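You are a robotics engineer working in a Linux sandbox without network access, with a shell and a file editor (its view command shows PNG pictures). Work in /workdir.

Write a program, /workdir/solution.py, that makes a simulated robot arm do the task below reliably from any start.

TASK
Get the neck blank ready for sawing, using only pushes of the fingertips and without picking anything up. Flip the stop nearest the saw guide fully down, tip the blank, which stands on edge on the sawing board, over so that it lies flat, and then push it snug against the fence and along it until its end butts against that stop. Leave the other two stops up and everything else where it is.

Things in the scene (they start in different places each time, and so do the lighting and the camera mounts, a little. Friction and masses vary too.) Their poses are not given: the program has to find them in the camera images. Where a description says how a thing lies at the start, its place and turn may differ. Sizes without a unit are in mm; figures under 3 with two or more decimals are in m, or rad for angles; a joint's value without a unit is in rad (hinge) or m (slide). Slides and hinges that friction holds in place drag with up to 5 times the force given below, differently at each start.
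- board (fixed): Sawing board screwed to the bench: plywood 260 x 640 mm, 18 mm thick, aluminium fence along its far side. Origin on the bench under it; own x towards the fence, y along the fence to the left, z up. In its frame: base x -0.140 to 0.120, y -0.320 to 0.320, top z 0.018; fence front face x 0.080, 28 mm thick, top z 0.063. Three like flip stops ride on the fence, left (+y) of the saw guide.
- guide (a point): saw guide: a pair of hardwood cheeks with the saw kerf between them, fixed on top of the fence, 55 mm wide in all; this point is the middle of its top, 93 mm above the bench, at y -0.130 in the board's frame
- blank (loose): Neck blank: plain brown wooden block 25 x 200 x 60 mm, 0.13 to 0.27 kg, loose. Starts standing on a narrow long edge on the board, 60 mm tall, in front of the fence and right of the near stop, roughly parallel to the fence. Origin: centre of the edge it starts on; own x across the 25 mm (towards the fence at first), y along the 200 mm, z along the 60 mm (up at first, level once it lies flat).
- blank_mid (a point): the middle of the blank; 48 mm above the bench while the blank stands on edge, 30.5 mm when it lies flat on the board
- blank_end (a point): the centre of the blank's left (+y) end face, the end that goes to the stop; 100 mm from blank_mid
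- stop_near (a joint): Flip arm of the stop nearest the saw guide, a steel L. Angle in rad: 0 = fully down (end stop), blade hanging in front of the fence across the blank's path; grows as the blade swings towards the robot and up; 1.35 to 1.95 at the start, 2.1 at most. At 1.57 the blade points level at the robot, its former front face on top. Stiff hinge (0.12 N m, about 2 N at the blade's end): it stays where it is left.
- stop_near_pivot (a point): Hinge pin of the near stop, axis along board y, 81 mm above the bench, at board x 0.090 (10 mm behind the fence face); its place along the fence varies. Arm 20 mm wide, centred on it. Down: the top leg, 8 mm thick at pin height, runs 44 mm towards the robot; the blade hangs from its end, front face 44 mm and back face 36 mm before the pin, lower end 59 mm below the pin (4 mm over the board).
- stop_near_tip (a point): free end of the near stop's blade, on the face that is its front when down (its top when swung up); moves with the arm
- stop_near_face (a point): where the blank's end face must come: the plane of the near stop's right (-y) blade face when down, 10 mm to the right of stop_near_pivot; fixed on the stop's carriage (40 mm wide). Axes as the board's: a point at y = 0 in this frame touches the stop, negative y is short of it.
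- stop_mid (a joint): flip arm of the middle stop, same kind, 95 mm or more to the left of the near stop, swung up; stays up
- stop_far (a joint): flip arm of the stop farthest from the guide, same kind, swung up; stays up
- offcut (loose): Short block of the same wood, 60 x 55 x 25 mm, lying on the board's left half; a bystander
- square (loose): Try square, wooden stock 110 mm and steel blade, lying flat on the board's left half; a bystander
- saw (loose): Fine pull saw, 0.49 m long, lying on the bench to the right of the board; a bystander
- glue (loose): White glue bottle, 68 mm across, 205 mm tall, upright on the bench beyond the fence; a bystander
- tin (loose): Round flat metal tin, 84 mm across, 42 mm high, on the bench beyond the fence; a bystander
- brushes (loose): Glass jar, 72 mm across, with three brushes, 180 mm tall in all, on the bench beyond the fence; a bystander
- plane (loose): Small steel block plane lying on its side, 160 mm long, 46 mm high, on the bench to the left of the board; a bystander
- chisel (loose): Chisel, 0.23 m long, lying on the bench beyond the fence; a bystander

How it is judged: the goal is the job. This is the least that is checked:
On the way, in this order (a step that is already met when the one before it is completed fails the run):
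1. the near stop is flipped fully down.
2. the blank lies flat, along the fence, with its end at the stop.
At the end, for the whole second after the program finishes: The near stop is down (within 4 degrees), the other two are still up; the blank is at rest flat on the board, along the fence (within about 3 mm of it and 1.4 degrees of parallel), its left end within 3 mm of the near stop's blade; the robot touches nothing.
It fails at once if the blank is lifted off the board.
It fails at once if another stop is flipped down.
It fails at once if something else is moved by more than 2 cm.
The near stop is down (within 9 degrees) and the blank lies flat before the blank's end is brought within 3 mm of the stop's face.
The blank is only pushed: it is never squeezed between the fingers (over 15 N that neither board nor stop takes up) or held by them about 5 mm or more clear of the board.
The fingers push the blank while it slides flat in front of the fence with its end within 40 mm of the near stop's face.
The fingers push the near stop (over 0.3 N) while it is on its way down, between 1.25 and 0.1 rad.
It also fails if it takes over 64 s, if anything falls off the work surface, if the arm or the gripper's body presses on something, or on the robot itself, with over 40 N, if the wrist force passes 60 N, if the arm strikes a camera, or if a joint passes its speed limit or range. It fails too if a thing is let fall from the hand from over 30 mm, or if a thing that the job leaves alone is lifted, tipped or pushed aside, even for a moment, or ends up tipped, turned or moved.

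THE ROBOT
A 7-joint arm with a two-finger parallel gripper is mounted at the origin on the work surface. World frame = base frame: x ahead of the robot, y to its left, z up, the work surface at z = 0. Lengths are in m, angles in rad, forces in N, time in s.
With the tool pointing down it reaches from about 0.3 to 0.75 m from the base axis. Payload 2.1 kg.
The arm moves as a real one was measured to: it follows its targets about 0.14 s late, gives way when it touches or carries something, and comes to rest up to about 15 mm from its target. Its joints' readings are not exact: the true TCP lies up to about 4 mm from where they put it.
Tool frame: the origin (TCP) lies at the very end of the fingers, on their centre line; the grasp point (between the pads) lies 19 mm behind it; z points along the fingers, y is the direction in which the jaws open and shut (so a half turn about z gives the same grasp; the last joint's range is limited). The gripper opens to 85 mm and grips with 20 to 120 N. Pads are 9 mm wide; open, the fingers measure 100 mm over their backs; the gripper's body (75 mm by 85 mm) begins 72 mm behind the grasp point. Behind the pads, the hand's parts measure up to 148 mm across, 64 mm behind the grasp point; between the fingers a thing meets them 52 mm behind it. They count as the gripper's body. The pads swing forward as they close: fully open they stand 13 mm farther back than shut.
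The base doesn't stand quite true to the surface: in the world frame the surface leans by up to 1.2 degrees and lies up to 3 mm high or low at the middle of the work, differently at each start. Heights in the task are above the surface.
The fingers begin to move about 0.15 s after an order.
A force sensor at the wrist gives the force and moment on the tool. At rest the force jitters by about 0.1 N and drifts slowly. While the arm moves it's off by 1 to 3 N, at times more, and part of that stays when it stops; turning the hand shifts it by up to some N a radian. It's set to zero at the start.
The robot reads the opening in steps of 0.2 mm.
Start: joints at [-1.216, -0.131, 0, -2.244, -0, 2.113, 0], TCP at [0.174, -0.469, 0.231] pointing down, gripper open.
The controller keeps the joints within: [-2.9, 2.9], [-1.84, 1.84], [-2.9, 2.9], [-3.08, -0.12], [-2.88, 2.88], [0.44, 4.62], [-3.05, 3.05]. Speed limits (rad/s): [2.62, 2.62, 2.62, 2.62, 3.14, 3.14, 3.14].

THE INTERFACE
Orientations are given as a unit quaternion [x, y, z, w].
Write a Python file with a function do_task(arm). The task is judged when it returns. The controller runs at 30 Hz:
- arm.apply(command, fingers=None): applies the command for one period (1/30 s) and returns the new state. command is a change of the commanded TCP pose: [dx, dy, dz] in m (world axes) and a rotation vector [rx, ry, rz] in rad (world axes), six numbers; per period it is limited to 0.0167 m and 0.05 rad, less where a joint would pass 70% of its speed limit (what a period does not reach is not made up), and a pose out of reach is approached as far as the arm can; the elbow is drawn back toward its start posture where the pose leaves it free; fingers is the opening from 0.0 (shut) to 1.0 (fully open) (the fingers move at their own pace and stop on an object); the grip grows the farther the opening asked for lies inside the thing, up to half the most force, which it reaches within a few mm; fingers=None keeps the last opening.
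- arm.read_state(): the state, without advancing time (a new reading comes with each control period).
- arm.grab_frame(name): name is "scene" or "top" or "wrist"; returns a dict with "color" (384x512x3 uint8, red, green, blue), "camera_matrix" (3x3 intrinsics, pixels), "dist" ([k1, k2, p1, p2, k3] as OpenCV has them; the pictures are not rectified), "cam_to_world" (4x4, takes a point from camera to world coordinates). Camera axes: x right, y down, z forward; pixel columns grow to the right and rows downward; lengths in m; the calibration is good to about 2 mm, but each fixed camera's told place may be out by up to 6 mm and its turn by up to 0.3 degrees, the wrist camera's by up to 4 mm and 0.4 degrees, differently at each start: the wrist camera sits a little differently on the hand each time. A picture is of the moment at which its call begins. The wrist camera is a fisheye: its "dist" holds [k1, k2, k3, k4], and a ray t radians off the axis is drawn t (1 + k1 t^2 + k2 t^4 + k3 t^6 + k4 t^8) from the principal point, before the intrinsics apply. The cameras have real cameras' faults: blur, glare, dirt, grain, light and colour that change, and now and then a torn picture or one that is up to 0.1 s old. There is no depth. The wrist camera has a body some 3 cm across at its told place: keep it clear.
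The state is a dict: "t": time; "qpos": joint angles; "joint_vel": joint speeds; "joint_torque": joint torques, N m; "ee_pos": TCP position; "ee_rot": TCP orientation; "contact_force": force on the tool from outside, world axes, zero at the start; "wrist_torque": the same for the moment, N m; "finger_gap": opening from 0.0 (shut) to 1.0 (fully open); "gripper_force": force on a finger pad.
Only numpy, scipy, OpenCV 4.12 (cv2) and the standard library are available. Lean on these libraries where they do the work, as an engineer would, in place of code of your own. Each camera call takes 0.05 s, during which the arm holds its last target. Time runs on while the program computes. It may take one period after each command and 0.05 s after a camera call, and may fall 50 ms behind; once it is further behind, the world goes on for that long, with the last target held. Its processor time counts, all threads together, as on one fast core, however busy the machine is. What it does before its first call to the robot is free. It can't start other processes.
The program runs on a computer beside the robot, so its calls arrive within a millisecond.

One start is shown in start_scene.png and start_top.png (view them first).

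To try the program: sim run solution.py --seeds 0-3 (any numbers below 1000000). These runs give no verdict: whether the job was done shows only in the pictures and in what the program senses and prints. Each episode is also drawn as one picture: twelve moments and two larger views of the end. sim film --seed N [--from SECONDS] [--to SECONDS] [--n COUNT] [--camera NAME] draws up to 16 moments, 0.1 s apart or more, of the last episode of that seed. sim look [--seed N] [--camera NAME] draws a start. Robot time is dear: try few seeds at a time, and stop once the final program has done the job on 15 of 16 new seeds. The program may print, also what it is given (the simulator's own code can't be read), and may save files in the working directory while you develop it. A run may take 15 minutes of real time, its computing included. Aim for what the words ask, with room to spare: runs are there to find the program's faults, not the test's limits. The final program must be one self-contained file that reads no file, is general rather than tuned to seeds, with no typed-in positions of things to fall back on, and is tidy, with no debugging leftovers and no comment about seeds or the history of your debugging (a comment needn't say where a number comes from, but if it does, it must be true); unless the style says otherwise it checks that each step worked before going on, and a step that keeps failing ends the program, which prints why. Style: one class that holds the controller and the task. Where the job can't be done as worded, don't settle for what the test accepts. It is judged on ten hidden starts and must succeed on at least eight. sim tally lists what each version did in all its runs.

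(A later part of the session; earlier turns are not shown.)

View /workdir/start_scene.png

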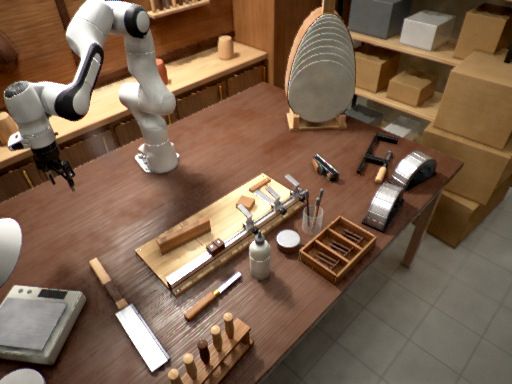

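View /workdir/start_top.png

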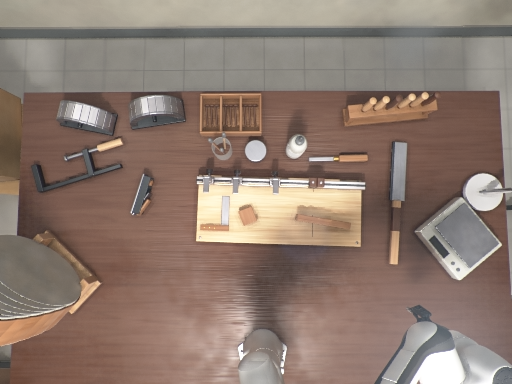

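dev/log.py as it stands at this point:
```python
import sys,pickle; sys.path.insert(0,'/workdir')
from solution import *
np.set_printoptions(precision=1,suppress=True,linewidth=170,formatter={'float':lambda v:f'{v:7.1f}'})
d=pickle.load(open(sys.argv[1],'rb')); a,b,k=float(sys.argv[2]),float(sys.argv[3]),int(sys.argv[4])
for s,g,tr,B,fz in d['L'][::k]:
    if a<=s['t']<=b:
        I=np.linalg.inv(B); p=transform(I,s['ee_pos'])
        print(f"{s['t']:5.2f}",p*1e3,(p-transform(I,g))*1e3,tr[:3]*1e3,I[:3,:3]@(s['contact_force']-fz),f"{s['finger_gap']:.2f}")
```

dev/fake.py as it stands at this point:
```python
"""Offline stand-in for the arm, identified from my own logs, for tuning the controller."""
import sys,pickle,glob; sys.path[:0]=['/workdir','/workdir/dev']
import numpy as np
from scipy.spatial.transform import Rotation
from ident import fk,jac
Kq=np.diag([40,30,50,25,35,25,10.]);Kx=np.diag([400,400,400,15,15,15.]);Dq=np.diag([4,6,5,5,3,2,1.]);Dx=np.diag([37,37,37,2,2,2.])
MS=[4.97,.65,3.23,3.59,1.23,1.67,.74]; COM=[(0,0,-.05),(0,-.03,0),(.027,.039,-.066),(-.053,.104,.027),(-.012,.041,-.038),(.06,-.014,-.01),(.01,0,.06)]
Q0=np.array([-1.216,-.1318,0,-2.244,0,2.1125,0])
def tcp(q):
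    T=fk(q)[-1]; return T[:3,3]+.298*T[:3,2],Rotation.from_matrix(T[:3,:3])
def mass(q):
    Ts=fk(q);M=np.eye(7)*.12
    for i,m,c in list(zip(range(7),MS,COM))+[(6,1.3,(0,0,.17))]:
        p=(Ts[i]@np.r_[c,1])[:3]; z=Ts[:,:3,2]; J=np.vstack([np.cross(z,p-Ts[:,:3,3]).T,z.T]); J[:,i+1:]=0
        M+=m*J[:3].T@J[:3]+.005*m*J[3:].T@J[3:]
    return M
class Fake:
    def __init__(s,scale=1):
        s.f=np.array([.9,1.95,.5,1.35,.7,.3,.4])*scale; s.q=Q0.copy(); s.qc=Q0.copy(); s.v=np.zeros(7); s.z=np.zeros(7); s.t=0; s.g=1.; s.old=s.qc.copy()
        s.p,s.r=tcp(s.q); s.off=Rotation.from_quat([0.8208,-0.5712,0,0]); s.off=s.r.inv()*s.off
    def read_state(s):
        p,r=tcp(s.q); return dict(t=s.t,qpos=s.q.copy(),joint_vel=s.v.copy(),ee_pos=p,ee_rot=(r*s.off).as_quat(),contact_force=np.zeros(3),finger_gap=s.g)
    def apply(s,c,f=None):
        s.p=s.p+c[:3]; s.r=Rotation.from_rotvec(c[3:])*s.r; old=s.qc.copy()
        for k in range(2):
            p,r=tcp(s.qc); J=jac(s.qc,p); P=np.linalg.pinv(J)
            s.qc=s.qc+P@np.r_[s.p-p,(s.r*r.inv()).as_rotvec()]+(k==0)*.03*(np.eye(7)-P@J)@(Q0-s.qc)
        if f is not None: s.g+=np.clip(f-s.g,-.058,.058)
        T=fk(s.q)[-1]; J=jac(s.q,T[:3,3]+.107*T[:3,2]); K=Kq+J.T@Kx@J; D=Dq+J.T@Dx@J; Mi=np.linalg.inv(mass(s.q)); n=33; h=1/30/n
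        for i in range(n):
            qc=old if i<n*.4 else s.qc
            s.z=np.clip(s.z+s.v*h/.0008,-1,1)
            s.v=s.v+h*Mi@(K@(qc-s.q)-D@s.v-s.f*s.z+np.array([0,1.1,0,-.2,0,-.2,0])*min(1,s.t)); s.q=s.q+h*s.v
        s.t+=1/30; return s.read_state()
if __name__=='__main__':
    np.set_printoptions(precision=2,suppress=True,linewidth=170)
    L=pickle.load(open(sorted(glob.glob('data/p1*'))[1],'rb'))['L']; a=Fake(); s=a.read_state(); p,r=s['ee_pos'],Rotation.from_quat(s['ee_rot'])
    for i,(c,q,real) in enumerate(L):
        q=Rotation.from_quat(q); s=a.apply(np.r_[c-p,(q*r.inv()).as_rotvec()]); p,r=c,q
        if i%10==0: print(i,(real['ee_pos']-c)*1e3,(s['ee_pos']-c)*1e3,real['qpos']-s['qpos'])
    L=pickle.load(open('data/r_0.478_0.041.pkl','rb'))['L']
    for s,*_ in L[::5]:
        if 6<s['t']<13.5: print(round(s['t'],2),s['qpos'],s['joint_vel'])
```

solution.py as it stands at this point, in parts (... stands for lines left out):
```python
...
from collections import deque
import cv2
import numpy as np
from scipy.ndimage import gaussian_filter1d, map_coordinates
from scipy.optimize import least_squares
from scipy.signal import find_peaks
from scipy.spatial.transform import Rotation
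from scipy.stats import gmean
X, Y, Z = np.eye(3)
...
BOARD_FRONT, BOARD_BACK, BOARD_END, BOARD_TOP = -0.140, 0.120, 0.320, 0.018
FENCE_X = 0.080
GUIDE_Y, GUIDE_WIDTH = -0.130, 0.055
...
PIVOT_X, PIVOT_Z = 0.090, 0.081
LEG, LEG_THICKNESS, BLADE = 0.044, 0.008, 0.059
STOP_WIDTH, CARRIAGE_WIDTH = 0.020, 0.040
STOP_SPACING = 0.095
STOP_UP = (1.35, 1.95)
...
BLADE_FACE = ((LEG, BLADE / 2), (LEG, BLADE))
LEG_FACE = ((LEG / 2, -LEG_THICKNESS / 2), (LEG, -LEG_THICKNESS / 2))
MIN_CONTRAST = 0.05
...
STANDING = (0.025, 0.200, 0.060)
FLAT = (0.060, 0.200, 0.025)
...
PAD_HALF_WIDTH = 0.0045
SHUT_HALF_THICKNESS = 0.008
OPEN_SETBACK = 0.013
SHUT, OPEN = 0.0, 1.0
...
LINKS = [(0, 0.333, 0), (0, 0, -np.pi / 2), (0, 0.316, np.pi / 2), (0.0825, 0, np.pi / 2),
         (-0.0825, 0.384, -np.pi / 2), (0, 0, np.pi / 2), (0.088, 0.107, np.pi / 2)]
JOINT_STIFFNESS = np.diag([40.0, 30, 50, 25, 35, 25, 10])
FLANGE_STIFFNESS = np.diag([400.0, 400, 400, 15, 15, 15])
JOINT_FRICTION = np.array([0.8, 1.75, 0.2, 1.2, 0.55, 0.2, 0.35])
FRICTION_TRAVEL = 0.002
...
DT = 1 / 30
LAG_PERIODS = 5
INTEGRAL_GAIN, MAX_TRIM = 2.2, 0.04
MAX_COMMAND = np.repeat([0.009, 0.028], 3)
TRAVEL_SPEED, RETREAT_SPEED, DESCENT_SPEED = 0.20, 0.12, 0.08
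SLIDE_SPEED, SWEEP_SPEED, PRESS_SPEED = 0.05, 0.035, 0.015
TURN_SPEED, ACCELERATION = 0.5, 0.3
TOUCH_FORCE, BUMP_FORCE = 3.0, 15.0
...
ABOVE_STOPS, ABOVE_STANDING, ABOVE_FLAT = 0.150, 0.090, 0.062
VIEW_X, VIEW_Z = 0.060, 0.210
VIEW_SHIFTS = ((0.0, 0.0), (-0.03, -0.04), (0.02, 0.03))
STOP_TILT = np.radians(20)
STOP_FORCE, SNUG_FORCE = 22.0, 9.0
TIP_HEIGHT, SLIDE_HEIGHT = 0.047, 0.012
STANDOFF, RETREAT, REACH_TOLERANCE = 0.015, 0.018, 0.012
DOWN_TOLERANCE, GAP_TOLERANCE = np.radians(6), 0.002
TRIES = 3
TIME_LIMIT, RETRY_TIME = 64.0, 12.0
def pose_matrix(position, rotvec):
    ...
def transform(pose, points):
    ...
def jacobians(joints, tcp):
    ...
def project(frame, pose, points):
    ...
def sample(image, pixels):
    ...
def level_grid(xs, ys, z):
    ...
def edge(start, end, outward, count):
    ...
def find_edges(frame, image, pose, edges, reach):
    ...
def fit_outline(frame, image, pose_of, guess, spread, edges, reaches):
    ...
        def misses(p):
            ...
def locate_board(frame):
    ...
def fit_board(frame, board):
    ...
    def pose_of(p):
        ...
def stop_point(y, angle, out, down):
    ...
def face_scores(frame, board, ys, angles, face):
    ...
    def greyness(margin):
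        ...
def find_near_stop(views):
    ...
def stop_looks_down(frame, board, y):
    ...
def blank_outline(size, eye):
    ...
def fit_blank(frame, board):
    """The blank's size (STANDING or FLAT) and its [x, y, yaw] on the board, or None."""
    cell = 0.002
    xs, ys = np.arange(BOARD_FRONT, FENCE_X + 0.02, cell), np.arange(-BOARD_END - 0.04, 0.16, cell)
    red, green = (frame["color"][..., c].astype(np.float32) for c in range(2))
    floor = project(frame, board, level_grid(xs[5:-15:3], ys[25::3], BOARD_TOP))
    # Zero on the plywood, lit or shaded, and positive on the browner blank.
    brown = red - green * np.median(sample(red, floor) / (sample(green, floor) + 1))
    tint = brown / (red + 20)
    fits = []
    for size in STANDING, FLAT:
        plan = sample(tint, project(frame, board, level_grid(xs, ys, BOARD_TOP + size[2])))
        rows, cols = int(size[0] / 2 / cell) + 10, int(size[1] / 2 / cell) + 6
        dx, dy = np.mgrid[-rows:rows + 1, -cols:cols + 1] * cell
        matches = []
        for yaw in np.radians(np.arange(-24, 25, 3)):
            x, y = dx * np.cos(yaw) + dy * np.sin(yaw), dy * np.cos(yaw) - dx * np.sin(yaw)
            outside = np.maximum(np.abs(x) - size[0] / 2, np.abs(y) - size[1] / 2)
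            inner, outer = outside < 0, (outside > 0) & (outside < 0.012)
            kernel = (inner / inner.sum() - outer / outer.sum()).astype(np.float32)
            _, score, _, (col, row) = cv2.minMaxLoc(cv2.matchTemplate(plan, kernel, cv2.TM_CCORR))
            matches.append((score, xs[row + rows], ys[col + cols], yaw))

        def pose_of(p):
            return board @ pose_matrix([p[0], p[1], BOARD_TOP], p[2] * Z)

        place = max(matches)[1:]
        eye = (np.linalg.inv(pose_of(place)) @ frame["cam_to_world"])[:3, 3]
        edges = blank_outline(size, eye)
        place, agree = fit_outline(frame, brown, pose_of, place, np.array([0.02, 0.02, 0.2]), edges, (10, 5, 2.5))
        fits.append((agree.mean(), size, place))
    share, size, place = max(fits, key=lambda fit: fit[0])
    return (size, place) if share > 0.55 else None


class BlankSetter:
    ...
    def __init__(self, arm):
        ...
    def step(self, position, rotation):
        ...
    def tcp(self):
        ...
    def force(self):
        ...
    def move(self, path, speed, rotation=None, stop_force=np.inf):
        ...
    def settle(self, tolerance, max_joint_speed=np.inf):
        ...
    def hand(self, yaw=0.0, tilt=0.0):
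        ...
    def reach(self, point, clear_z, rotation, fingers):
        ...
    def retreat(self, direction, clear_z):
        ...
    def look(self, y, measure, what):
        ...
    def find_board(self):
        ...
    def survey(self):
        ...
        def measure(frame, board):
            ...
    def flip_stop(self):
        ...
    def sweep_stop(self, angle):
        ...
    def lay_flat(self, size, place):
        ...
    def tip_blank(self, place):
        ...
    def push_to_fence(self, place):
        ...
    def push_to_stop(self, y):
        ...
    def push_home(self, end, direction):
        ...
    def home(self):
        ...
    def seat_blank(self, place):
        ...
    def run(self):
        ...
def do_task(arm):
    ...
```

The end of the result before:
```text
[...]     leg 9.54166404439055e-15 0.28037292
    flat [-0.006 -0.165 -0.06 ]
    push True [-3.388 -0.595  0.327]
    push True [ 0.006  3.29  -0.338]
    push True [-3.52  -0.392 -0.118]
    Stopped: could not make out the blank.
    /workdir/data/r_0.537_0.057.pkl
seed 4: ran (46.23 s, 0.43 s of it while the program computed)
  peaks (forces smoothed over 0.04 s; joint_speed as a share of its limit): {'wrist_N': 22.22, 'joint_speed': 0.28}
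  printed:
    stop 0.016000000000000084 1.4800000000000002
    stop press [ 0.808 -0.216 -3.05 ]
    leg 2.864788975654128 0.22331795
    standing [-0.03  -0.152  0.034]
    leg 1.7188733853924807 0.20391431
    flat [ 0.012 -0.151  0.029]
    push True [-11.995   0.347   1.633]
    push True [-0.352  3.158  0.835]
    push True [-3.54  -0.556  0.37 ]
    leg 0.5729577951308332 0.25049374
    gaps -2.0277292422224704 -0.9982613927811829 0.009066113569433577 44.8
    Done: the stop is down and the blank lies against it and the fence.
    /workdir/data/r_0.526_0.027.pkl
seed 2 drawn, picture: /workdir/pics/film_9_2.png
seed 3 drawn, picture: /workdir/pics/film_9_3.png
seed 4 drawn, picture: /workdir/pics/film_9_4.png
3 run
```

```bash
cd /workdir; python3 dev/log.py data/r_0.526*.pkl 25.5 36 3 | cut -c1-130; cat > dev/t4.py <<'E'
import sys,pickle,glob; sys.path.insert(0,'/workdir')
from solution import *
rows=[]
for p in sys.argv[1:]:
    d=pickle.load(open(p,'rb'))
    n,t,f,B,y=d['F'][-1]; b=fit_board(f,B); print(p,b is not None, b is not None and fit_blank(f,b))
    k=3; b=B if b is None else b
    im=cv2.resize(f['color'][...,::-1],None,fx=k,fy=k,interpolation=cv2.INTER_CUBIC)
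    red, green = (f["color"][..., c].astype(np.float32) for c in range(2))
    br=red-green*np.median(red[120:160,300:350]/green[120:160,300:350])
    im2=cv2.resize(cv2.cvtColor(np.clip(br*3+60,0,255).astype(np.uint8),cv2.COLOR_GRAY2BGR),None,fx=k,fy=k)
    P=b@pose_matrix([.05,y-.11,.018],0*Z); e=blank_outline(FLAT,(np.linalg.inv(P)@f['cam_to_world'])[:3,3])
    for u in project(f,P,e[:,0]): cv2.circle(im2,tuple(np.round(u*k+1).astype(int)),1,(255,0,0),-1)
    rows.append(np.hstack([im[350:750,450:1200],im2[350:750,450:1200]]))
cv2.imwrite('m1.png',np.vstack(rows))
E
python3 dev/t4.py data/r_*
```

View /workdir/m1.png

```text
25.53 [   64.2  -131.6   206.9] [    4.2    -1.6    -3.1] [    0.4    -0.6     1.3] [    0.8    -0.7    -0.4] 1.00
25.63 [   64.1  -131.1   207.0] [    4.1    -1.1    -3.0] [   -0.5    -0.2     1.9] [    0.0    -0.1    -0.5] 1.00
25.83 [   63.0  -130.9   207.8] [    2.9    -0.8    -2.0] [   -1.4     0.2     2.5] [   -0.0     0.0    -0.3] 1.00
25.93 [   61.9  -130.8   208.6] [    1.8    -0.7    -1.0] [   -1.9     0.4     2.9] [   -0.1    -0.2     0.3] 1.00
26.03 [   59.9  -130.7   208.8] [    0.7    -0.3     0.6] [   -2.1     0.6     3.2] [    0.3     0.1     0.6] 1.00
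26.13 [   57.6  -130.5   208.3] [    1.3     0.5     4.2] [   -1.9     0.6     3.3] [   -0.6     0.5     0.6] 1.00
26.23 [   55.5  -130.3   205.9] [    4.7     1.9    10.0] [   -1.5     0.6     3.4] [   -0.3     0.5     0.9] 1.00
26.33 [   52.3  -130.5   199.8] [    9.7     3.4    16.2] [   -1.1     0.4     3.4] [   -1.7     0.1    -0.2] 1.00
26.43 [   47.0  -132.2   189.1] [   14.5     3.9    20.5] [   -1.2     0.1     3.2] [   -0.1     0.8     1.8] 1.00
26.53 [   38.9  -134.7   174.3] [   17.3     3.7    22.0] [   -1.6    -0.0     3.0] [    0.5    -0.0    -0.4] 1.00
26.63 [   28.5  -137.2   157.1] [   18.0     3.5    21.2] [   -2.3    -0.1     3.0] [    0.7     0.6     0.2] 1.00
26.73 [   16.8  -139.6   139.4] [   17.3     3.5    20.0] [   -3.0    -0.1     3.2] [    0.2    -0.2     0.5] 1.00
26.83 [    4.4  -141.9   122.5] [   15.8     3.4    19.2] [   -3.5    -0.1     3.7] [    0.7     0.2     0.6] 1.00
26.93 [   -7.9  -144.2   106.5] [   13.7     3.3    18.3] [   -3.6    -0.1     4.3] [   -0.8     0.4     0.7] 1.00
27.03 [  -19.4  -146.4    91.7] [   10.3     2.9    15.8] [   -3.6    -0.2     4.7] [   -0.1     0.6     0.1] 1.00
27.13 [  -29.3  -148.2    78.9] [    6.0     2.3    11.1] [   -3.3    -0.4     4.9] [   -1.7     1.3    -0.9] 1.00
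27.23 [  -36.5  -149.4    68.7] [    1.5     1.7     5.2] [   -2.8    -0.6     5.1] [   -1.0     0.6    -0.3] 1.00
27.33 [  -40.7  -150.0    62.5] [   -1.7     1.2     0.3] [   -2.1    -0.8     5.4] [    0.2     0.5    -0.9] 1.00
27.43 [  -42.1  -150.3    60.3] [   -2.9     1.0    -1.7] [   -1.4    -1.1     5.9] [   -0.2     0.4    -0.7] 1.00
27.53 [  -42.0  -150.3    60.2] [   -2.9     0.9    -1.8] [   -0.8    -1.3     6.3] [   -0.5     0.3     0.3] 1.00
27.63 [  -41.4  -150.4    60.7] [   -2.2     0.8    -1.3] [   -0.2    -1.6     6.7] [   -0.4    -0.4     0.0] 1.00
27.73 [  -39.3  -150.7    62.0] [   -0.2     0.5     0.7] [    0.2    -1.8     6.9] [    0.1    -0.1     0.2] 1.00
27.83 [  -37.5  -151.1    63.1] [    1.7     0.1     5.8] [    0.0    -1.8     6.8] [    0.4    -0.4     1.0] 1.00
27.93 [  -37.6  -151.3    62.1] [    1.5    -0.1    12.0] [   -0.3    -1.8     6.4] [    0.3     0.3     1.3] 1.00
28.03 [  -38.0  -151.6    57.5] [    1.1    -0.4    15.4] [   -0.6    -1.8     5.6] [    0.1    -0.3     0.1] 1.00
28.13 [  -39.1  -151.8    49.6] [    0.1    -0.5    15.4] [   -0.8    -1.7     4.5] [    0.1     1.1     0.8] 1.00
28.23 [  -40.2  -151.8    39.8] [   -1.0    -0.6    13.5] [   -0.7    -1.6     3.6] [   -1.0     0.7     1.0] 1.00
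28.33 [  -40.8  -151.8    29.8] [   -1.7    -0.6     9.9] [   -0.4    -1.5     3.1] [    0.1    -1.7    -0.0] 1.00
28.43 [  -41.4  -151.8    20.9] [   -2.3    -0.6     3.7] [   -0.0    -1.4     3.0] [    1.0     1.1     0.4] 1.00
28.53 [  -42.3  -151.7    14.6] [   -3.2    -0.5    -2.4] [    0.6    -1.3     3.3] [   -0.2     0.5    -1.0] 1.00
28.63 [  -42.6  -151.6    12.3] [   -3.5    -0.4    -4.7] [    1.3    -1.3     4.2] [   -0.2     0.2    -0.4] 1.00
28.73 [  -40.1  -152.0    13.6] [   -0.9    -0.8    -3.4] [    2.0    -1.3     5.1] [    0.4    -0.6     0.2] 1.00
28.83 [  -36.7  -152.5    15.7] [    2.3    -1.2    -1.3] [    1.9    -1.0     5.7] [    0.2     0.2     0.1] 1.00
28.93 [  -34.7  -152.6    17.3] [    2.5    -1.4     0.3] [    1.3    -0.7     5.9] [    0.1     0.6     0.4] 1.00
29.03 [  -33.2  -152.4    18.3] [   -0.8    -1.2     1.3] [    0.2    -0.3     5.7] [   -0.0     0.4     0.3] 1.00
29.13 [  -31.0  -151.9    18.9] [   -3.6    -0.6     1.9] [   -0.7     0.1     5.4] [   -0.1     0.6    -0.2] 1.00
29.23 [  -27.8  -151.1    19.2] [   -5.4     0.1     2.2] [   -1.2     0.2     4.9] [   -1.4    -0.4     0.3] 1.00
29.33 [  -25.6  -150.5    18.8] [   -8.3     0.7     1.8] [   -1.3     0.1     4.5] [   -3.6    -0.9     3.7] 1.00
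29.43 [  -22.9  -150.1    19.2] [  -10.6     1.1     2.2] [   -0.8    -0.1     4.1] [   -1.6     0.6     0.4] 1.00
29.53 [  -18.3  -149.9    18.8] [  -11.0     1.3     1.8] [    0.1    -0.5     3.6] [   -4.2    -0.1     4.8] 1.00
29.63 [  -13.7  -150.1    19.1] [  -11.5     1.1     2.1] [    1.1    -0.9     3.2] [   -1.0     1.0    -0.0] 1.00
29.73 [   -7.4  -150.3    18.7] [  -10.2     0.9     1.7] [    1.9    -1.2     2.7] [   -5.3    -0.1     7.4] 1.00
29.83 [   -2.4  -150.6    19.2] [   -9.9     0.6     2.2] [    2.8    -1.5     2.3] [   -0.5    -0.4    -0.1] 1.00
29.93 [    3.5  -150.9    18.6] [   -5.9     0.3     1.6] [    3.3    -1.7     1.9] [   -7.8     0.2    11.1] 1.00
30.03 [    5.8  -151.1    19.1] [    2.4    -0.2     0.5] [    3.1    -1.6     2.0] [   -0.5    -0.3     1.0] 1.00
30.13 [    5.7  -151.1    18.6] [    4.3    -0.2    -0.0] [    2.6    -1.5     1.9] [   -1.6     0.2     2.4] 1.00
30.23 [    5.1  -150.9    18.1] [    9.8    -0.0    -0.5] [    2.1    -1.4     1.9] [    1.0     0.2    -0.0] 1.00
30.33 [    1.3  -150.4    17.0] [   15.8     0.5    -2.1] [    1.4    -1.4     2.1] [    0.8     1.4    -0.8] 1.00
30.43 [   -6.2  -149.5    16.8] [    8.3     1.4   -14.5] [    0.6    -1.5     2.6] [    0.4     0.3    -2.1] 1.00
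30.53 [  -10.9  -149.1    22.2] [    3.6     1.8   -21.2] [   -0.6    -1.7     3.1] [   -0.3    -0.7    -1.2] 1.00
30.63 [  -12.7  -149.2    33.7] [    1.8     1.7   -20.1] [   -1.3    -2.0     4.3] [    0.3     0.1    -0.8] 1.00
30.73 [  -12.9  -149.6    48.0] [    1.6     1.3   -11.9] [   -1.7    -2.3     5.4] [    0.3     0.9     1.5] 1.00
30.83 [  -12.9  -150.2    60.6] [    1.6     0.7    -1.2] [   -2.1    -2.5     5.7] [   -0.4     0.5     2.0] 1.00
30.93 [  -13.6  -150.6    67.9] [    0.9     0.3     5.9] [   -2.4    -2.6     4.8] [    0.9     0.1     0.7] 1.00
31.03 [  -15.0  -150.7    68.9] [   -0.5     0.2     6.9] [   -2.5    -2.7     3.3] [    0.3     0.3     0.2] 1.00
31.13 [  -17.4  -150.7    66.8] [   -3.3     1.2     4.8] [   -2.3    -2.7     1.9] [    0.6     0.7     0.2] 0.93
31.23 [  -17.7  -151.4    63.6] [   -5.0     3.8     1.6] [   -1.6    -2.9     1.1] [    0.0    -0.2    -0.1] 0.76
31.33 [  -15.8  -154.0    60.8] [   -6.3     8.8    -1.2] [   -0.9    -2.9     1.0] [    0.2     0.3     0.6] 0.58
31.43 [  -11.3  -159.8    59.5] [   -7.0    15.2    -2.5] [   -0.5    -2.9     1.3] [   -0.4     1.1    -0.8] 0.40
31.53 [   -5.7  -170.1    59.4] [   -7.9    20.7    -2.6] [   -0.5    -2.9     1.9] [    0.4     0.6     0.9] 0.23
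31.63 [    0.3  -185.0    60.2] [   -9.4    23.5    -1.8] [   -0.6    -3.0     2.5] [   -0.9     0.6     1.4] 0.05
31.73 [    6.9  -203.2    61.6] [  -10.4    23.4    -0.4] [   -0.6    -2.9     2.7] [   -1.3     0.7     0.0] 0.00
31.83 [   13.9  -222.5    62.8] [  -10.7    21.4     0.8] [   -0.5    -2.7     2.7] [    0.4     1.2     1.0] 0.00
31.93 [   20.9  -241.1    63.3] [   -9.9    17.6     1.3] [   -0.2    -2.2     2.5] [    0.5    -0.6    -0.2] 0.00
32.03 [   27.6  -257.3    63.0] [   -7.6    12.1     1.0] [    0.1    -1.6     2.2] [    0.7    -0.2     0.9] 0.00
32.13 [   33.4  -269.5    61.8] [   -4.4     5.9    -0.2] [    0.5    -1.0     2.1] [    0.0    -0.1    -1.6] 0.00
32.23 [   37.9  -277.1    60.3] [   -0.9     0.7    -1.7] [    0.6    -0.3     2.2] [    0.8    -1.0    -0.3] 0.00
32.33 [   40.7  -280.3    59.0] [    1.7    -2.1    -3.0] [    0.4     0.5     2.7] [    1.3    -0.4    -0.3] 0.00
32.43 [   41.6  -280.6    58.6] [    2.6    -2.3    -3.4] [   -0.1     1.1     3.4] [    0.4     0.1     0.2] 0.00
32.53 [   41.5  -280.2    58.6] [    2.5    -1.9    -3.4] [   -0.6     1.7     4.1] [    0.1     0.1    -0.5] 0.00
32.63 [   41.4  -279.6    59.6] [    2.4    -1.4    -2.2] [   -1.1     2.2     4.8] [   -0.2     0.2     0.1] 0.00
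32.73 [   40.4  -278.7    61.1] [    1.4    -0.5     2.0] [   -1.5     2.5     5.2] [    0.1     0.4     0.9] 0.00
32.83 [   39.0  -277.8    60.0] [    0.0     0.5     7.4] [   -1.7     2.5     5.4] [    0.0     0.0     0.6] 0.00
32.93 [   37.6  -276.9    56.4] [   -1.4     1.3    11.7] [   -1.6     2.3     5.4] [   -0.8    -0.9    -0.1] 0.00
33.03 [   36.8  -276.4    50.2] [   -2.2     1.8    13.3] [   -1.3     2.0     5.0] [   -0.1    -0.1     0.4] 0.00
33.13 [   36.4  -276.1    42.1] [   -2.6     2.1    10.5] [   -0.8     1.5     4.3] [    0.5     0.7    -0.8] 0.00
33.23 [   36.1  -276.2    33.8] [   -2.9     2.0     3.8] [   -0.3     0.9     3.9] [    0.1    -0.5     0.2] 0.00
33.33 [   35.6  -276.3    27.9] [   -3.4     1.9    -2.1] [    0.3     0.4     3.9] [    0.0    -0.1     0.1] 0.00
33.43 [   36.8  -277.0    26.1] [   -2.2     1.3    -3.9] [    1.0    -0.0     4.6] [   -0.0    -0.0    -0.5] 0.00
33.53 [   40.4  -278.3    27.3] [    1.4    -0.1    -2.7] [    1.2    -0.2     5.4] [   -0.5     0.5    -0.3] 0.00
33.63 [   42.7  -279.2    29.1] [    3.7    -1.0    -0.9] [    0.8    -0.1     5.8] [   -0.5     0.0     0.6] 0.00
33.73 [   43.1  -279.4    29.4] [    4.1    -1.2    -0.6] [   -0.1     0.3     6.0] [   -0.3    -0.3    -0.3] 0.00
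33.83 [   42.9  -279.4    29.6] [    3.9    -1.1    -0.4] [   -1.0     0.6     6.1] [    0.2     0.1    -0.2] 0.00
33.93 [   41.2  -278.8    30.2] [    2.2    -0.5     0.2] [   -1.7     0.9     6.2] [   -0.2     0.3     0.1] 0.00
34.03 [   39.2  -278.0    31.5] [    0.1    -0.7     1.5] [   -2.0     1.0     6.0] [   -0.7     0.3    -0.1] 0.00
34.13 [   37.9  -276.7    32.7] [   -1.6    -3.4     2.7] [   -2.0     0.9     5.6] [   -0.8    -0.3    -0.3] 0.00
34.23 [   37.5  -273.5    33.2] [   -2.5    -5.2     3.2] [   -1.7     0.5     5.0] [   -0.7    -0.4     0.4] 0.00
34.33 [   37.6  -268.8    32.9] [   -2.9    -5.6     2.9] [   -1.3     0.2     4.3] [   -0.5    -1.1    -0.2] 0.00
34.43 [   38.1  -263.8    32.1] [   -2.9    -5.6     2.1] [   -0.8    -0.1     3.7] [   -0.8    -0.9    -1.1] 0.00
34.53 [   38.8  -258.6    31.5] [   -2.7    -5.4     1.5] [   -0.4    -0.4     3.3] [   -0.7    -0.6     0.4] 0.00
34.63 [   40.0  -255.2    31.4] [   -2.0    -7.1     1.4] [    0.0    -0.6     3.0] [   -0.0    -2.3     1.7] -0.00
34.73 [   40.9  -252.5    31.4] [   -1.6    -9.4     1.4] [    0.3    -0.4     2.6] [   -0.9    -2.0     0.8] -0.00
34.83 [   41.8  -249.0    31.4] [   -1.2   -10.9     1.4] [    0.5     0.3     2.3] [   -1.2    -1.9     0.8] -0.00
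34.93 [   42.8  -244.3    31.5] [   -0.7   -11.2     1.5] [    0.7     1.2     2.0] [   -0.6    -2.8     1.4] -0.00
35.03 [   43.7  -238.6    31.5] [   -0.3   -10.5     1.5] [    0.8     2.2     1.7] [   -0.2    -2.3     1.9] -0.00
35.13 [   44.6  -232.5    31.5] [    0.1    -9.5     1.5] [    0.7     3.0     1.3] [   -0.9    -2.0     1.4] -0.00
35.23 [   45.1  -226.8    31.5] [    0.1    -8.7     1.5] [    0.6     3.5     1.0] [   -0.9    -3.3     2.4] -0.00
35.33 [   45.1  -221.8    31.5] [   -0.4    -8.8     1.5] [    0.5     4.0     0.7] [   -1.0    -3.7     1.2] -0.00
35.43 [   45.1  -217.1    31.6] [   -0.8    -8.2     1.6] [    0.6     4.5     0.3] [   -1.2    -3.7     2.5] -0.00
35.53 [   45.2  -213.0    31.6] [   -0.8    -5.0     1.6] [    0.7     5.0    -0.0] [   -1.1    -3.5     2.4] -0.00
35.63 [   45.2  -210.7    31.6] [   -0.8    -2.7     1.6] [    0.9     5.7    -0.4] [   -1.4    -3.6     3.7] -0.00
35.73 [   45.2  -210.4    31.6] [   -0.8    -3.6     1.6] [    1.2     6.2    -0.8] [   -1.2    -3.9     2.7] -0.00
35.83 [   45.2  -210.1    31.5] [   -0.8    -4.9     1.5] [    1.4     6.7    -1.1] [   -1.2    -3.9     3.1] -0.00
35.93 [   45.3  -208.9    31.2] [   -0.7    -5.1     1.2] [    1.6     7.3    -1.4] [   -0.7    -4.6     2.5] -0.00
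data/r_0.478_0.042.pkl True ((0.06, 0.2, 0.025), array([ 0.05110444, -0.09128491,  0.00133108]))
data/r_0.494_-0.066.pkl True ((0.06, 0.2, 0.025), array([ 0.05038626, -0.07716728, -0.00018325]))
data/r_0.526_0.027.pkl True ((0.06, 0.2, 0.025), array([ 0.05202773, -0.09300174, -0.00015823]))
data/r_0.537_0.057.pkl True None
```

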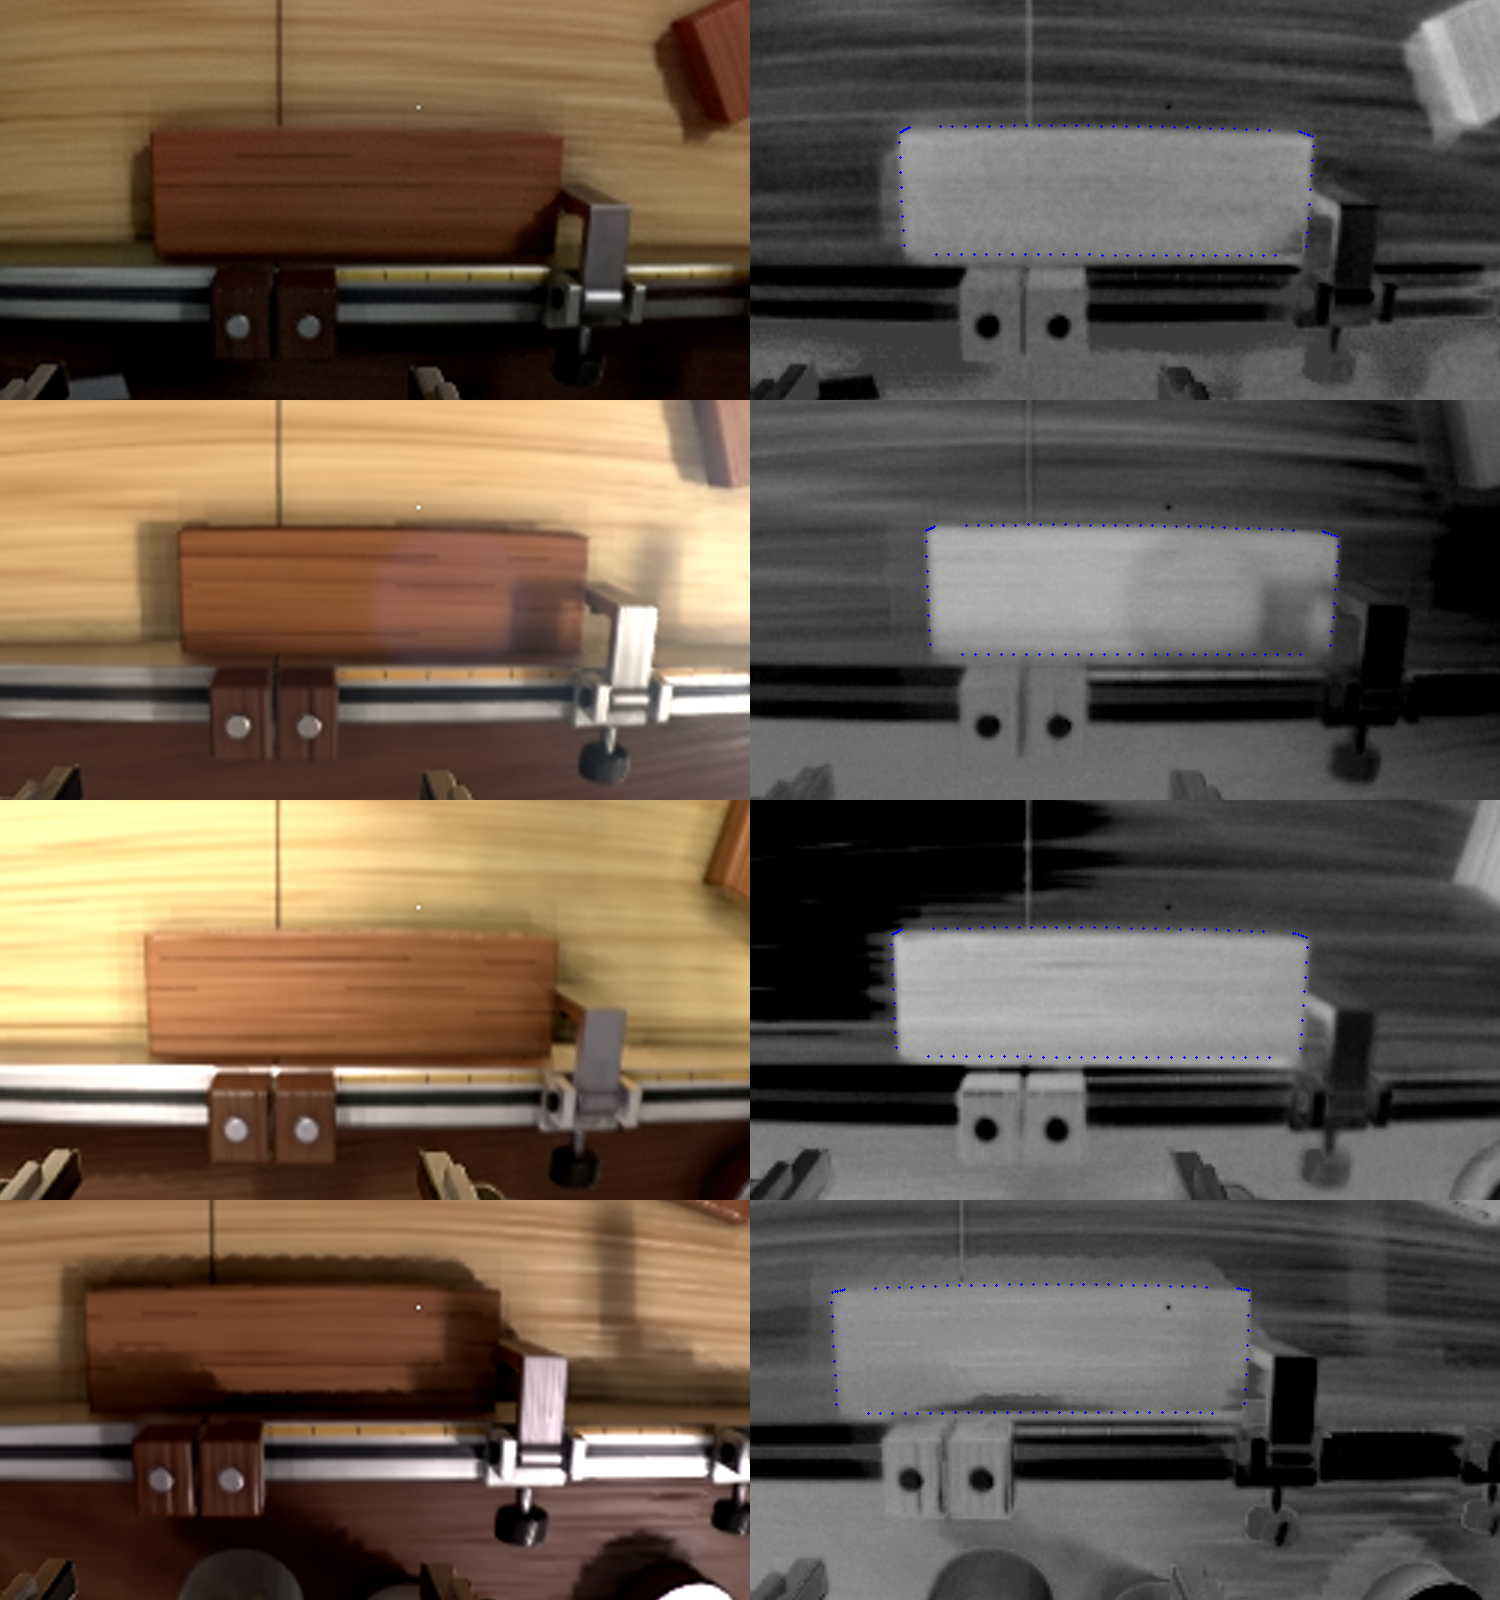

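```bash
cd /workdir; python3 - <<'E'
s=open('solution.py').read()
s=s.replace('''        edges = blank_outline(size, eye)
''','''        edges = blank_outline(size, eye)
        if place[0] + size[0] / 2 > FENCE_X - 0.015:
            # The fence mirrors the blank, which hides the edge next to it.
            edges = edges[(edges[:, 2, 0] <= 0) | (edges[:, 1, 1] == 0)]
''')
s=s.replace("fit_outline(frame, brown, pose_of, place","fit_outline(frame, FEAT(red,green,brown), pose_of, place").replace("    share, size, place = max(fits","    DBG[:]=fits\n    share, size, place = max(fits")
open('dev/sv.py','w').write(s+"\nDBG=[]\n")
E
cat > dev/t5.py <<'E'
import sys,pickle,glob; sys.path.insert(0,'/workdir/dev')
import sv; from sv import *
V=[]
for p in sorted(glob.glob('data/r_*')):
    d=pickle.load(open(p,'rb'))
    V+=[(p[7:-4],t,f,fit_board(f,B),y) for n,t,f,B,y in d['F'][1:] if y is not None]
feats=[lambda r,g,b:b, lambda r,g,b:b/np.sqrt(r+10), lambda r,g,b:b/(r+20), lambda r,g,b:b/(r+g+20), lambda r,g,b:b-.2*g]
for p,t,f,b,y in V:
    o=[]
    for F in feats:
        sv.FEAT=F; fit_blank(f,b); sh,sz,pl=max(DBG,key=lambda x:x[0]); lo=min(x[0] for x in DBG)
        o.append(f"{'SF'[sz==FLAT]} {sh:.2f}/{lo:.2f} {pl[0]*1e3:5.1f} {(pl[1]-y+.11)*1e3:5.1f} {np.degrees(pl[2]):4.1f}")
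    print(p[:5],round(t),' | '.join(o))
E
python3 dev/t5.py; python3 dev/log.py data/r_0.526*.pkl 36 43.5 4 | cut -c1-130
```

```text
0.478 18 S 0.98/0.52 -51.5 -80.4 -4.2 | S 0.98/0.56 -51.2 -80.5 -4.1 | S 0.96/0.56 -51.1 -80.6 -4.1 | S 0.98/0.48 -51.0 -80.8 -4.1 | S 0.99/0.57 -51.3 -80.3 -4.1
0.478 19 S 0.68/0.49 -51.8 -80.0 -4.2 | S 0.73/0.50 -51.7 -80.0 -4.1 | S 0.75/0.54 -51.6 -80.1 -4.1 | S 0.75/0.52 -51.6 -80.1 -4.0 | S 0.73/0.50 -51.8 -80.0 -4.1
0.478 27 F 1.00/0.49  -8.7 -82.8 -4.0 | F 0.93/0.50  -8.4 -83.0 -4.1 | F 0.90/0.56  -8.2 -83.0 -4.0 | F 0.93/0.62  -8.1 -83.0 -4.1 | F 0.93/0.50  -8.4 -83.0 -4.1
0.478 51 F 0.98/0.29  51.1  -0.3  0.1 | F 0.98/0.54  51.2  -0.6  0.1 | F 0.98/0.70  51.3  -0.7  0.1 | F 0.98/0.68  51.5  -0.7  0.1 | F 0.98/0.59  51.0  -0.4  0.1
0.494 16 S 1.00/0.49 -30.9 -83.8 -5.4 | S 1.00/0.49 -30.8 -83.8 -5.4 | S 1.00/0.55 -30.8 -83.9 -5.4 | S 1.00/0.52 -30.8 -84.0 -5.4 | S 1.00/0.49 -30.8 -83.8 -5.4
0.494 24 F 1.00/0.40  11.2 -87.3 -5.4 | F 1.00/0.39  11.1 -87.4 -5.4 | F 1.00/0.39  11.1 -87.5 -5.4 | F 1.00/0.39  11.1 -87.6 -5.4 | F 1.00/0.40  11.1 -87.5 -5.4
0.494 44 F 1.00/0.43  50.5   0.3  0.1 | F 1.00/0.45  50.4   0.1  0.0 | F 1.00/0.48  50.3  -0.0  0.0 | F 1.00/0.46  50.3  -0.0  0.0 | F 1.00/0.45  50.1   0.1  0.1
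0.526 19 S 0.98/0.43 -30.5 -58.4  1.9 | S 0.99/0.43 -30.2 -58.3  1.9 | S 0.96/0.42 -30.1 -58.4  1.9 | S 0.95/0.39 -30.1 -58.3  1.8 | S 0.98/0.43 -30.1 -58.3  1.9
0.526 26 F 0.83/0.37  11.8 -57.2  1.7 | F 0.83/0.37  12.3 -57.2  1.6 | F 0.86/0.43  12.6 -57.1  1.6 | F 0.89/0.47  12.6 -57.1  1.6 | F 0.86/0.43  12.4 -57.1  1.6
0.526 45 F 0.93/0.30  51.5   0.9 -0.3 | F 0.89/0.32  51.8   1.0 -0.3 | F 0.82/0.39  52.3   1.1 -0.2 | F 0.82/0.43  52.5   1.1 -0.3 | F 0.84/0.30  52.0   0.9 -0.3
0.537 19 S 0.80/0.55 -48.9 -71.1 -3.5 | S 0.87/0.54 -49.0 -71.1 -3.6 | S 0.85/0.61 -49.2 -71.2 -3.6 | S 0.85/0.48 -49.2 -71.2 -3.6 | S 0.93/0.55 -48.9 -71.1 -3.6
0.537 26 F 0.99/0.34  -6.3 -73.9 -3.4 | F 0.89/0.32  -6.3 -74.0 -3.6 | F 0.81/0.34  -6.3 -74.1 -3.6 | F 0.81/0.36  -6.4 -74.1 -3.6 | F 0.85/0.39  -6.3 -74.0 -3.6
0.537 48 S 0.41/0.39  67.4   4.0 -0.8 | S 0.48/0.39  65.2   3.5  3.3 | F 0.64/0.50  37.1  17.4 -0.7 | F 0.61/0.46  37.2  16.9 -0.5 | F 0.66/0.50  36.4  15.7 -0.9
0.537 48 S 0.39/0.36  61.6   8.8 -0.3 | S 0.64/0.43  61.3   3.2  1.1 | S 0.54/0.32  63.9   2.7  3.0 | S 0.55/0.36  63.9   2.4  3.1 | F 0.64/0.39  36.5  18.6 -0.7
0.537 48 S 0.52/0.48  67.3   4.0 -0.5 | F 0.50/0.48  46.0  20.5 -6.8 | S 0.48/0.32  64.8   3.2  3.2 | S 0.45/0.45  66.6   3.1  4.5 | F 0.70/0.55  36.4  17.8 -1.0
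0.537 49 S 0.45/0.33  56.7   3.5  5.8 | S 0.71/0.30  62.5   3.6  1.3 | S 0.45/0.29  67.2   3.5  4.3 | S 0.43/0.27  68.9   3.4  5.2 | S 0.39/0.27  58.1   3.4  6.3
0.537 49 S 0.43/0.33  64.4   4.4  8.6 | S 0.59/0.39  66.9   4.1  4.1 | S 0.54/0.33  67.5   3.7  4.6 | S 0.45/0.31  67.7   3.6  4.6 | S 0.41/0.30  64.3   4.6  8.8
0.537 49 S 0.62/0.29  70.3   3.8 -0.4 | S 0.66/0.30  71.0   3.6  0.1 | S 0.64/0.26  71.1   3.2  0.2 | S 0.50/0.29  71.4   3.1  0.4 | S 0.70/0.31  70.8   3.7 -0.1
0.537 51 S 0.48/0.34  62.9   2.8  2.1 | S 0.52/0.36  65.6  11.7 -0.3 | F 0.64/0.55  36.5  13.1 -1.4 | S 0.46/0.38  63.5   1.9  2.4 | F 0.70/0.61  36.0  14.2 -1.7
0.537 51 S 0.54/0.43  65.5  12.1 -0.1 | F 0.61/0.52  36.4  14.2 -1.5 | S 0.50/0.34  63.6   2.1  2.6 | S 0.48/0.34  63.8   1.9  2.7 | F 0.66/0.64  36.1  14.3 -1.7
0.537 51 S 0.48/0.43  63.5   3.1  2.6 | S 0.52/0.43  63.6   2.7  2.4 | F 0.61/0.54  36.6  13.8 -1.4 | S 0.50/0.36  63.7   2.3  2.5 | F 0.66/0.57  36.1  14.9 -1.7
36.10 [   45.6  -205.2    30.8] [   -0.4    -3.9     0.8] [    1.9     8.3    -1.8] [   -1.9    -3.4     3.1] -0.00
36.23 [   45.6  -202.7    30.8] [   -0.4    -3.4     0.8] [    2.1     8.8    -2.1] [   -1.1    -3.3     3.1] -0.00
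36.37 [   45.6  -200.7    30.8] [   -0.4    -3.4     0.8] [    2.3     9.2    -2.3] [   -1.4    -4.6     3.5] -0.00
36.50 [   45.7  -199.0    30.8] [   -0.3    -3.8     0.8] [    2.4     9.6    -2.5] [   -1.5    -5.6     3.4] -0.00
36.63 [   45.6  -198.9    30.8] [   -0.4    -5.7     0.8] [    2.6    10.3    -2.8] [   -1.7    -6.6     3.7] -0.00
36.77 [   45.7  -198.8    30.9] [   -0.3    -7.6     0.9] [    2.8    11.6    -3.1] [   -1.6    -8.0     3.7] -0.00
36.90 [   45.5  -199.3    31.0] [   -0.1    -0.3     0.2] [    0.7     3.4     1.1] [    0.3    -2.4     0.3] -0.00
37.03 [   45.5  -199.3    31.0] [   -0.1     3.1     0.1] [    0.7     3.5     1.1] [    0.1    -1.5     0.2] -0.00
37.17 [   45.9  -200.9    30.9] [    0.3    12.8     0.0] [    0.7     3.5     1.0] [   -0.6     0.5     0.1] 0.00
37.30 [   47.0  -207.6    30.4] [    1.4     9.3   -13.0] [    0.4     2.6     1.1] [   -0.9    -0.6    -1.7] 0.00
37.43 [   47.1  -215.3    37.5] [    1.5     1.6   -18.9] [   -0.1     1.1     1.7] [   -0.5     0.1    -0.2] 0.00
37.57 [   48.2  -218.5    51.2] [    2.6    -1.6   -10.4] [   -0.7     1.2     3.6] [   -0.8     0.1     0.1] 0.00
37.70 [   48.6  -218.7    63.0] [    2.9    -1.8     1.0] [   -1.4     1.8     4.4] [    0.2     0.3     0.1] 0.00
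37.83 [   48.0  -218.4    67.4] [    2.4    -1.7     5.4] [   -2.2     2.4     3.4] [   -0.2    -0.0     1.3] 0.00
37.97 [   43.5  -216.7    64.9] [   -1.1    -2.7     2.9] [   -2.4     2.7     2.0] [   -0.2     0.0    -0.3] 0.19
38.10 [   40.8  -212.8    61.3] [   -0.4    -8.0    -0.7] [   -1.6     2.4     1.6] [   -0.1    -1.1     0.8] 0.42
38.23 [   38.8  -203.8    59.2] [    3.9   -16.4    -2.8] [   -0.6     1.9     2.0] [   -0.5    -1.1     0.6] 0.65
38.37 [   35.5  -186.6    58.9] [    9.0   -22.1    -3.1] [   -0.2     1.7     2.9] [    1.1    -1.6    -1.0] 0.89
38.50 [   29.5  -162.3    59.8] [   12.0   -22.0    -2.2] [   -0.7     1.4     3.8] [   -1.3     1.2     0.1] 1.00
38.63 [   20.7  -136.2    61.2] [   11.2   -17.8    -0.8] [   -1.8     0.6     4.3] [   -0.2    -0.2    -0.6] 1.00
38.77 [   10.9  -113.7    62.5] [    7.1   -10.7     0.5] [   -2.7    -0.6     4.4] [   -1.2     1.5    -0.3] 1.00
38.90 [    2.6   -99.3    63.4] [    1.5    -3.6     1.4] [   -2.9    -1.9     4.1] [   -1.5     0.2    -0.6] 1.00
39.03 [   -2.1   -94.0    63.9] [   -2.6     0.1     1.9] [   -2.4    -2.8     3.7] [   -1.1     0.3     0.4] 1.00
39.17 [   -2.9   -93.8    63.8] [   -3.4     0.2     1.8] [   -1.5    -3.2     3.1] [    0.1    -0.0     0.4] 1.00
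39.30 [   -2.5   -93.9    63.8] [   -3.0     0.1     1.8] [   -0.5    -3.4     2.6] [   -0.1     0.1     0.2] 1.00
39.43 [   -1.1   -94.2    62.6] [   -1.6    -0.2     2.1] [    0.3    -3.5     2.2] [   -0.4    -0.3     0.1] 1.00
39.57 [    1.5   -94.6    59.5] [    1.0    -0.6     6.8] [    0.4    -3.4     2.2] [    0.6    -0.5     0.3] 1.00
39.70 [    2.1   -94.9    52.3] [    1.6    -0.9    10.2] [    0.1    -3.1     2.5] [    1.0    -0.1     1.1] 1.00
39.83 [    1.2   -95.2    41.6] [    0.7    -1.2    10.1] [   -0.3    -2.8     2.6] [   -0.6     1.2     1.0] 1.00
39.97 [   -0.1   -95.1    30.0] [   -0.6    -1.1     8.4] [   -0.3    -2.4     2.8] [   -0.2     0.2     0.3] 1.00
40.10 [   -0.8   -94.8    19.8] [   -1.3    -0.8     2.6] [   -0.0    -2.2     3.3] [   -0.4    -0.3    -0.0] 1.00
40.23 [   -1.6   -94.4    13.8] [   -2.1    -0.4    -3.2] [    0.4    -2.0     4.0] [    0.6    -0.0    -0.8] 1.00
40.37 [   -1.6   -94.2    13.2] [   -2.1    -0.2    -3.8] [    1.1    -2.0     5.1] [   -0.3    -0.3    -0.0] 1.00
40.50 [    1.0   -94.1    14.7] [    0.5    -0.1    -2.3] [    1.5    -2.0     6.1] [    0.6    -0.7    -0.3] 1.00
40.63 [    3.5   -94.2    16.4] [    0.8    -0.2    -0.6] [    1.1    -1.9     6.6] [    0.4     0.6    -0.3] 1.00
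40.77 [    6.6   -94.4    18.7] [   -1.9    -0.4     1.7] [    0.0    -1.7     6.5] [    0.3     0.4     0.2] 1.00
40.90 [   10.4   -94.5    19.9] [    0.9    -0.5     2.9] [   -0.9    -1.5     5.8] [    0.6     0.3     0.1] 1.00
41.03 [   11.3   -94.5    18.8] [    1.1    -0.5     1.8] [   -1.4    -1.3     5.1] [   -0.5     0.4     0.1] 1.00
41.17 [   11.5   -94.4    17.5] [   -0.8    -0.4     0.5] [   -1.9    -1.1     4.7] [   -0.3     0.6     0.1] 1.00
41.30 [   12.1   -94.4    17.1] [   -2.2    -0.4     0.1] [   -2.1    -1.0     4.6] [   -1.5     0.6     1.6] 1.00
41.43 [   12.1   -94.5    17.2] [   -4.1    -0.5     0.2] [   -1.8    -0.9     4.6] [   -2.0     0.3     1.2] 1.00
41.57 [   12.1   -94.4    17.2] [   -6.1    -0.4     0.2] [   -1.0    -0.9     4.5] [   -2.9     0.1     1.3] 1.00
41.70 [   12.1   -94.5    17.2] [   -8.1    -0.5     0.2] [    0.5    -0.9     4.5] [   -4.5     0.3     2.0] 1.00
41.83 [   12.1   -94.5    17.3] [  -10.2    -0.5     0.3] [    2.5    -1.0     4.4] [   -6.1     0.4     3.0] 1.00
41.97 [   12.0   -94.6    17.4] [  -12.2    -0.6     0.4] [    5.1    -1.1     4.3] [   -7.9     0.3     4.2] 1.00
42.10 [   11.6   -94.6    17.2] [   -0.3    -0.0    -0.1] [   -1.2    -0.9     4.6] [   -5.7     0.2     4.6] 1.00
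42.23 [   11.3   -94.6    17.2] [    2.8    -0.1    -0.2] [   -1.1    -0.9     4.6] [   -1.1     0.5     1.5] 1.00
42.37 [    8.9   -94.8    17.5] [   11.1    -0.3     0.1] [   -1.0    -0.8     4.6] [   -0.5     0.9     0.5] 1.00
42.50 [   -0.6   -95.3    17.9] [    5.4    -0.7   -10.9] [   -1.2    -0.7     4.6] [   -1.4     0.6    -0.7] 1.00
42.63 [   -5.9   -95.4    26.0] [    0.1    -0.9   -18.3] [   -1.7    -0.4     4.6] [    0.2    -0.2    -0.9] 1.00
42.77 [   -6.4   -96.1    42.1] [   -0.3    -1.6   -14.5] [   -1.6    -0.1     5.5] [    0.6     0.1    -0.0] 1.00
42.90 [   -5.8   -96.8    58.6] [    0.2    -2.2    -2.9] [   -1.5     0.4     5.7] [    0.1     0.6     0.9] 1.00
43.03 [   -5.2   -96.7    68.1] [    0.8    -2.1     6.1] [   -1.5     1.1     4.6] [   -0.4     0.1     0.8] 1.00
43.17 [   -6.1   -95.7    68.2] [   -0.1    -1.1     6.0] [   -1.8     1.6     2.6] [   -0.0     0.3    -0.0] 1.00
43.30 [   -8.5   -94.8    66.0] [   -3.7     0.5     1.2] [   -1.4     1.8     1.0] [    0.2    -0.1    -0.2] 1.00
43.43 [   -7.4   -94.6    66.6] [   -6.5     2.7    -7.0] [   -0.6     1.6     0.1] [   -0.5     0.1    -0.1] 1.00
```

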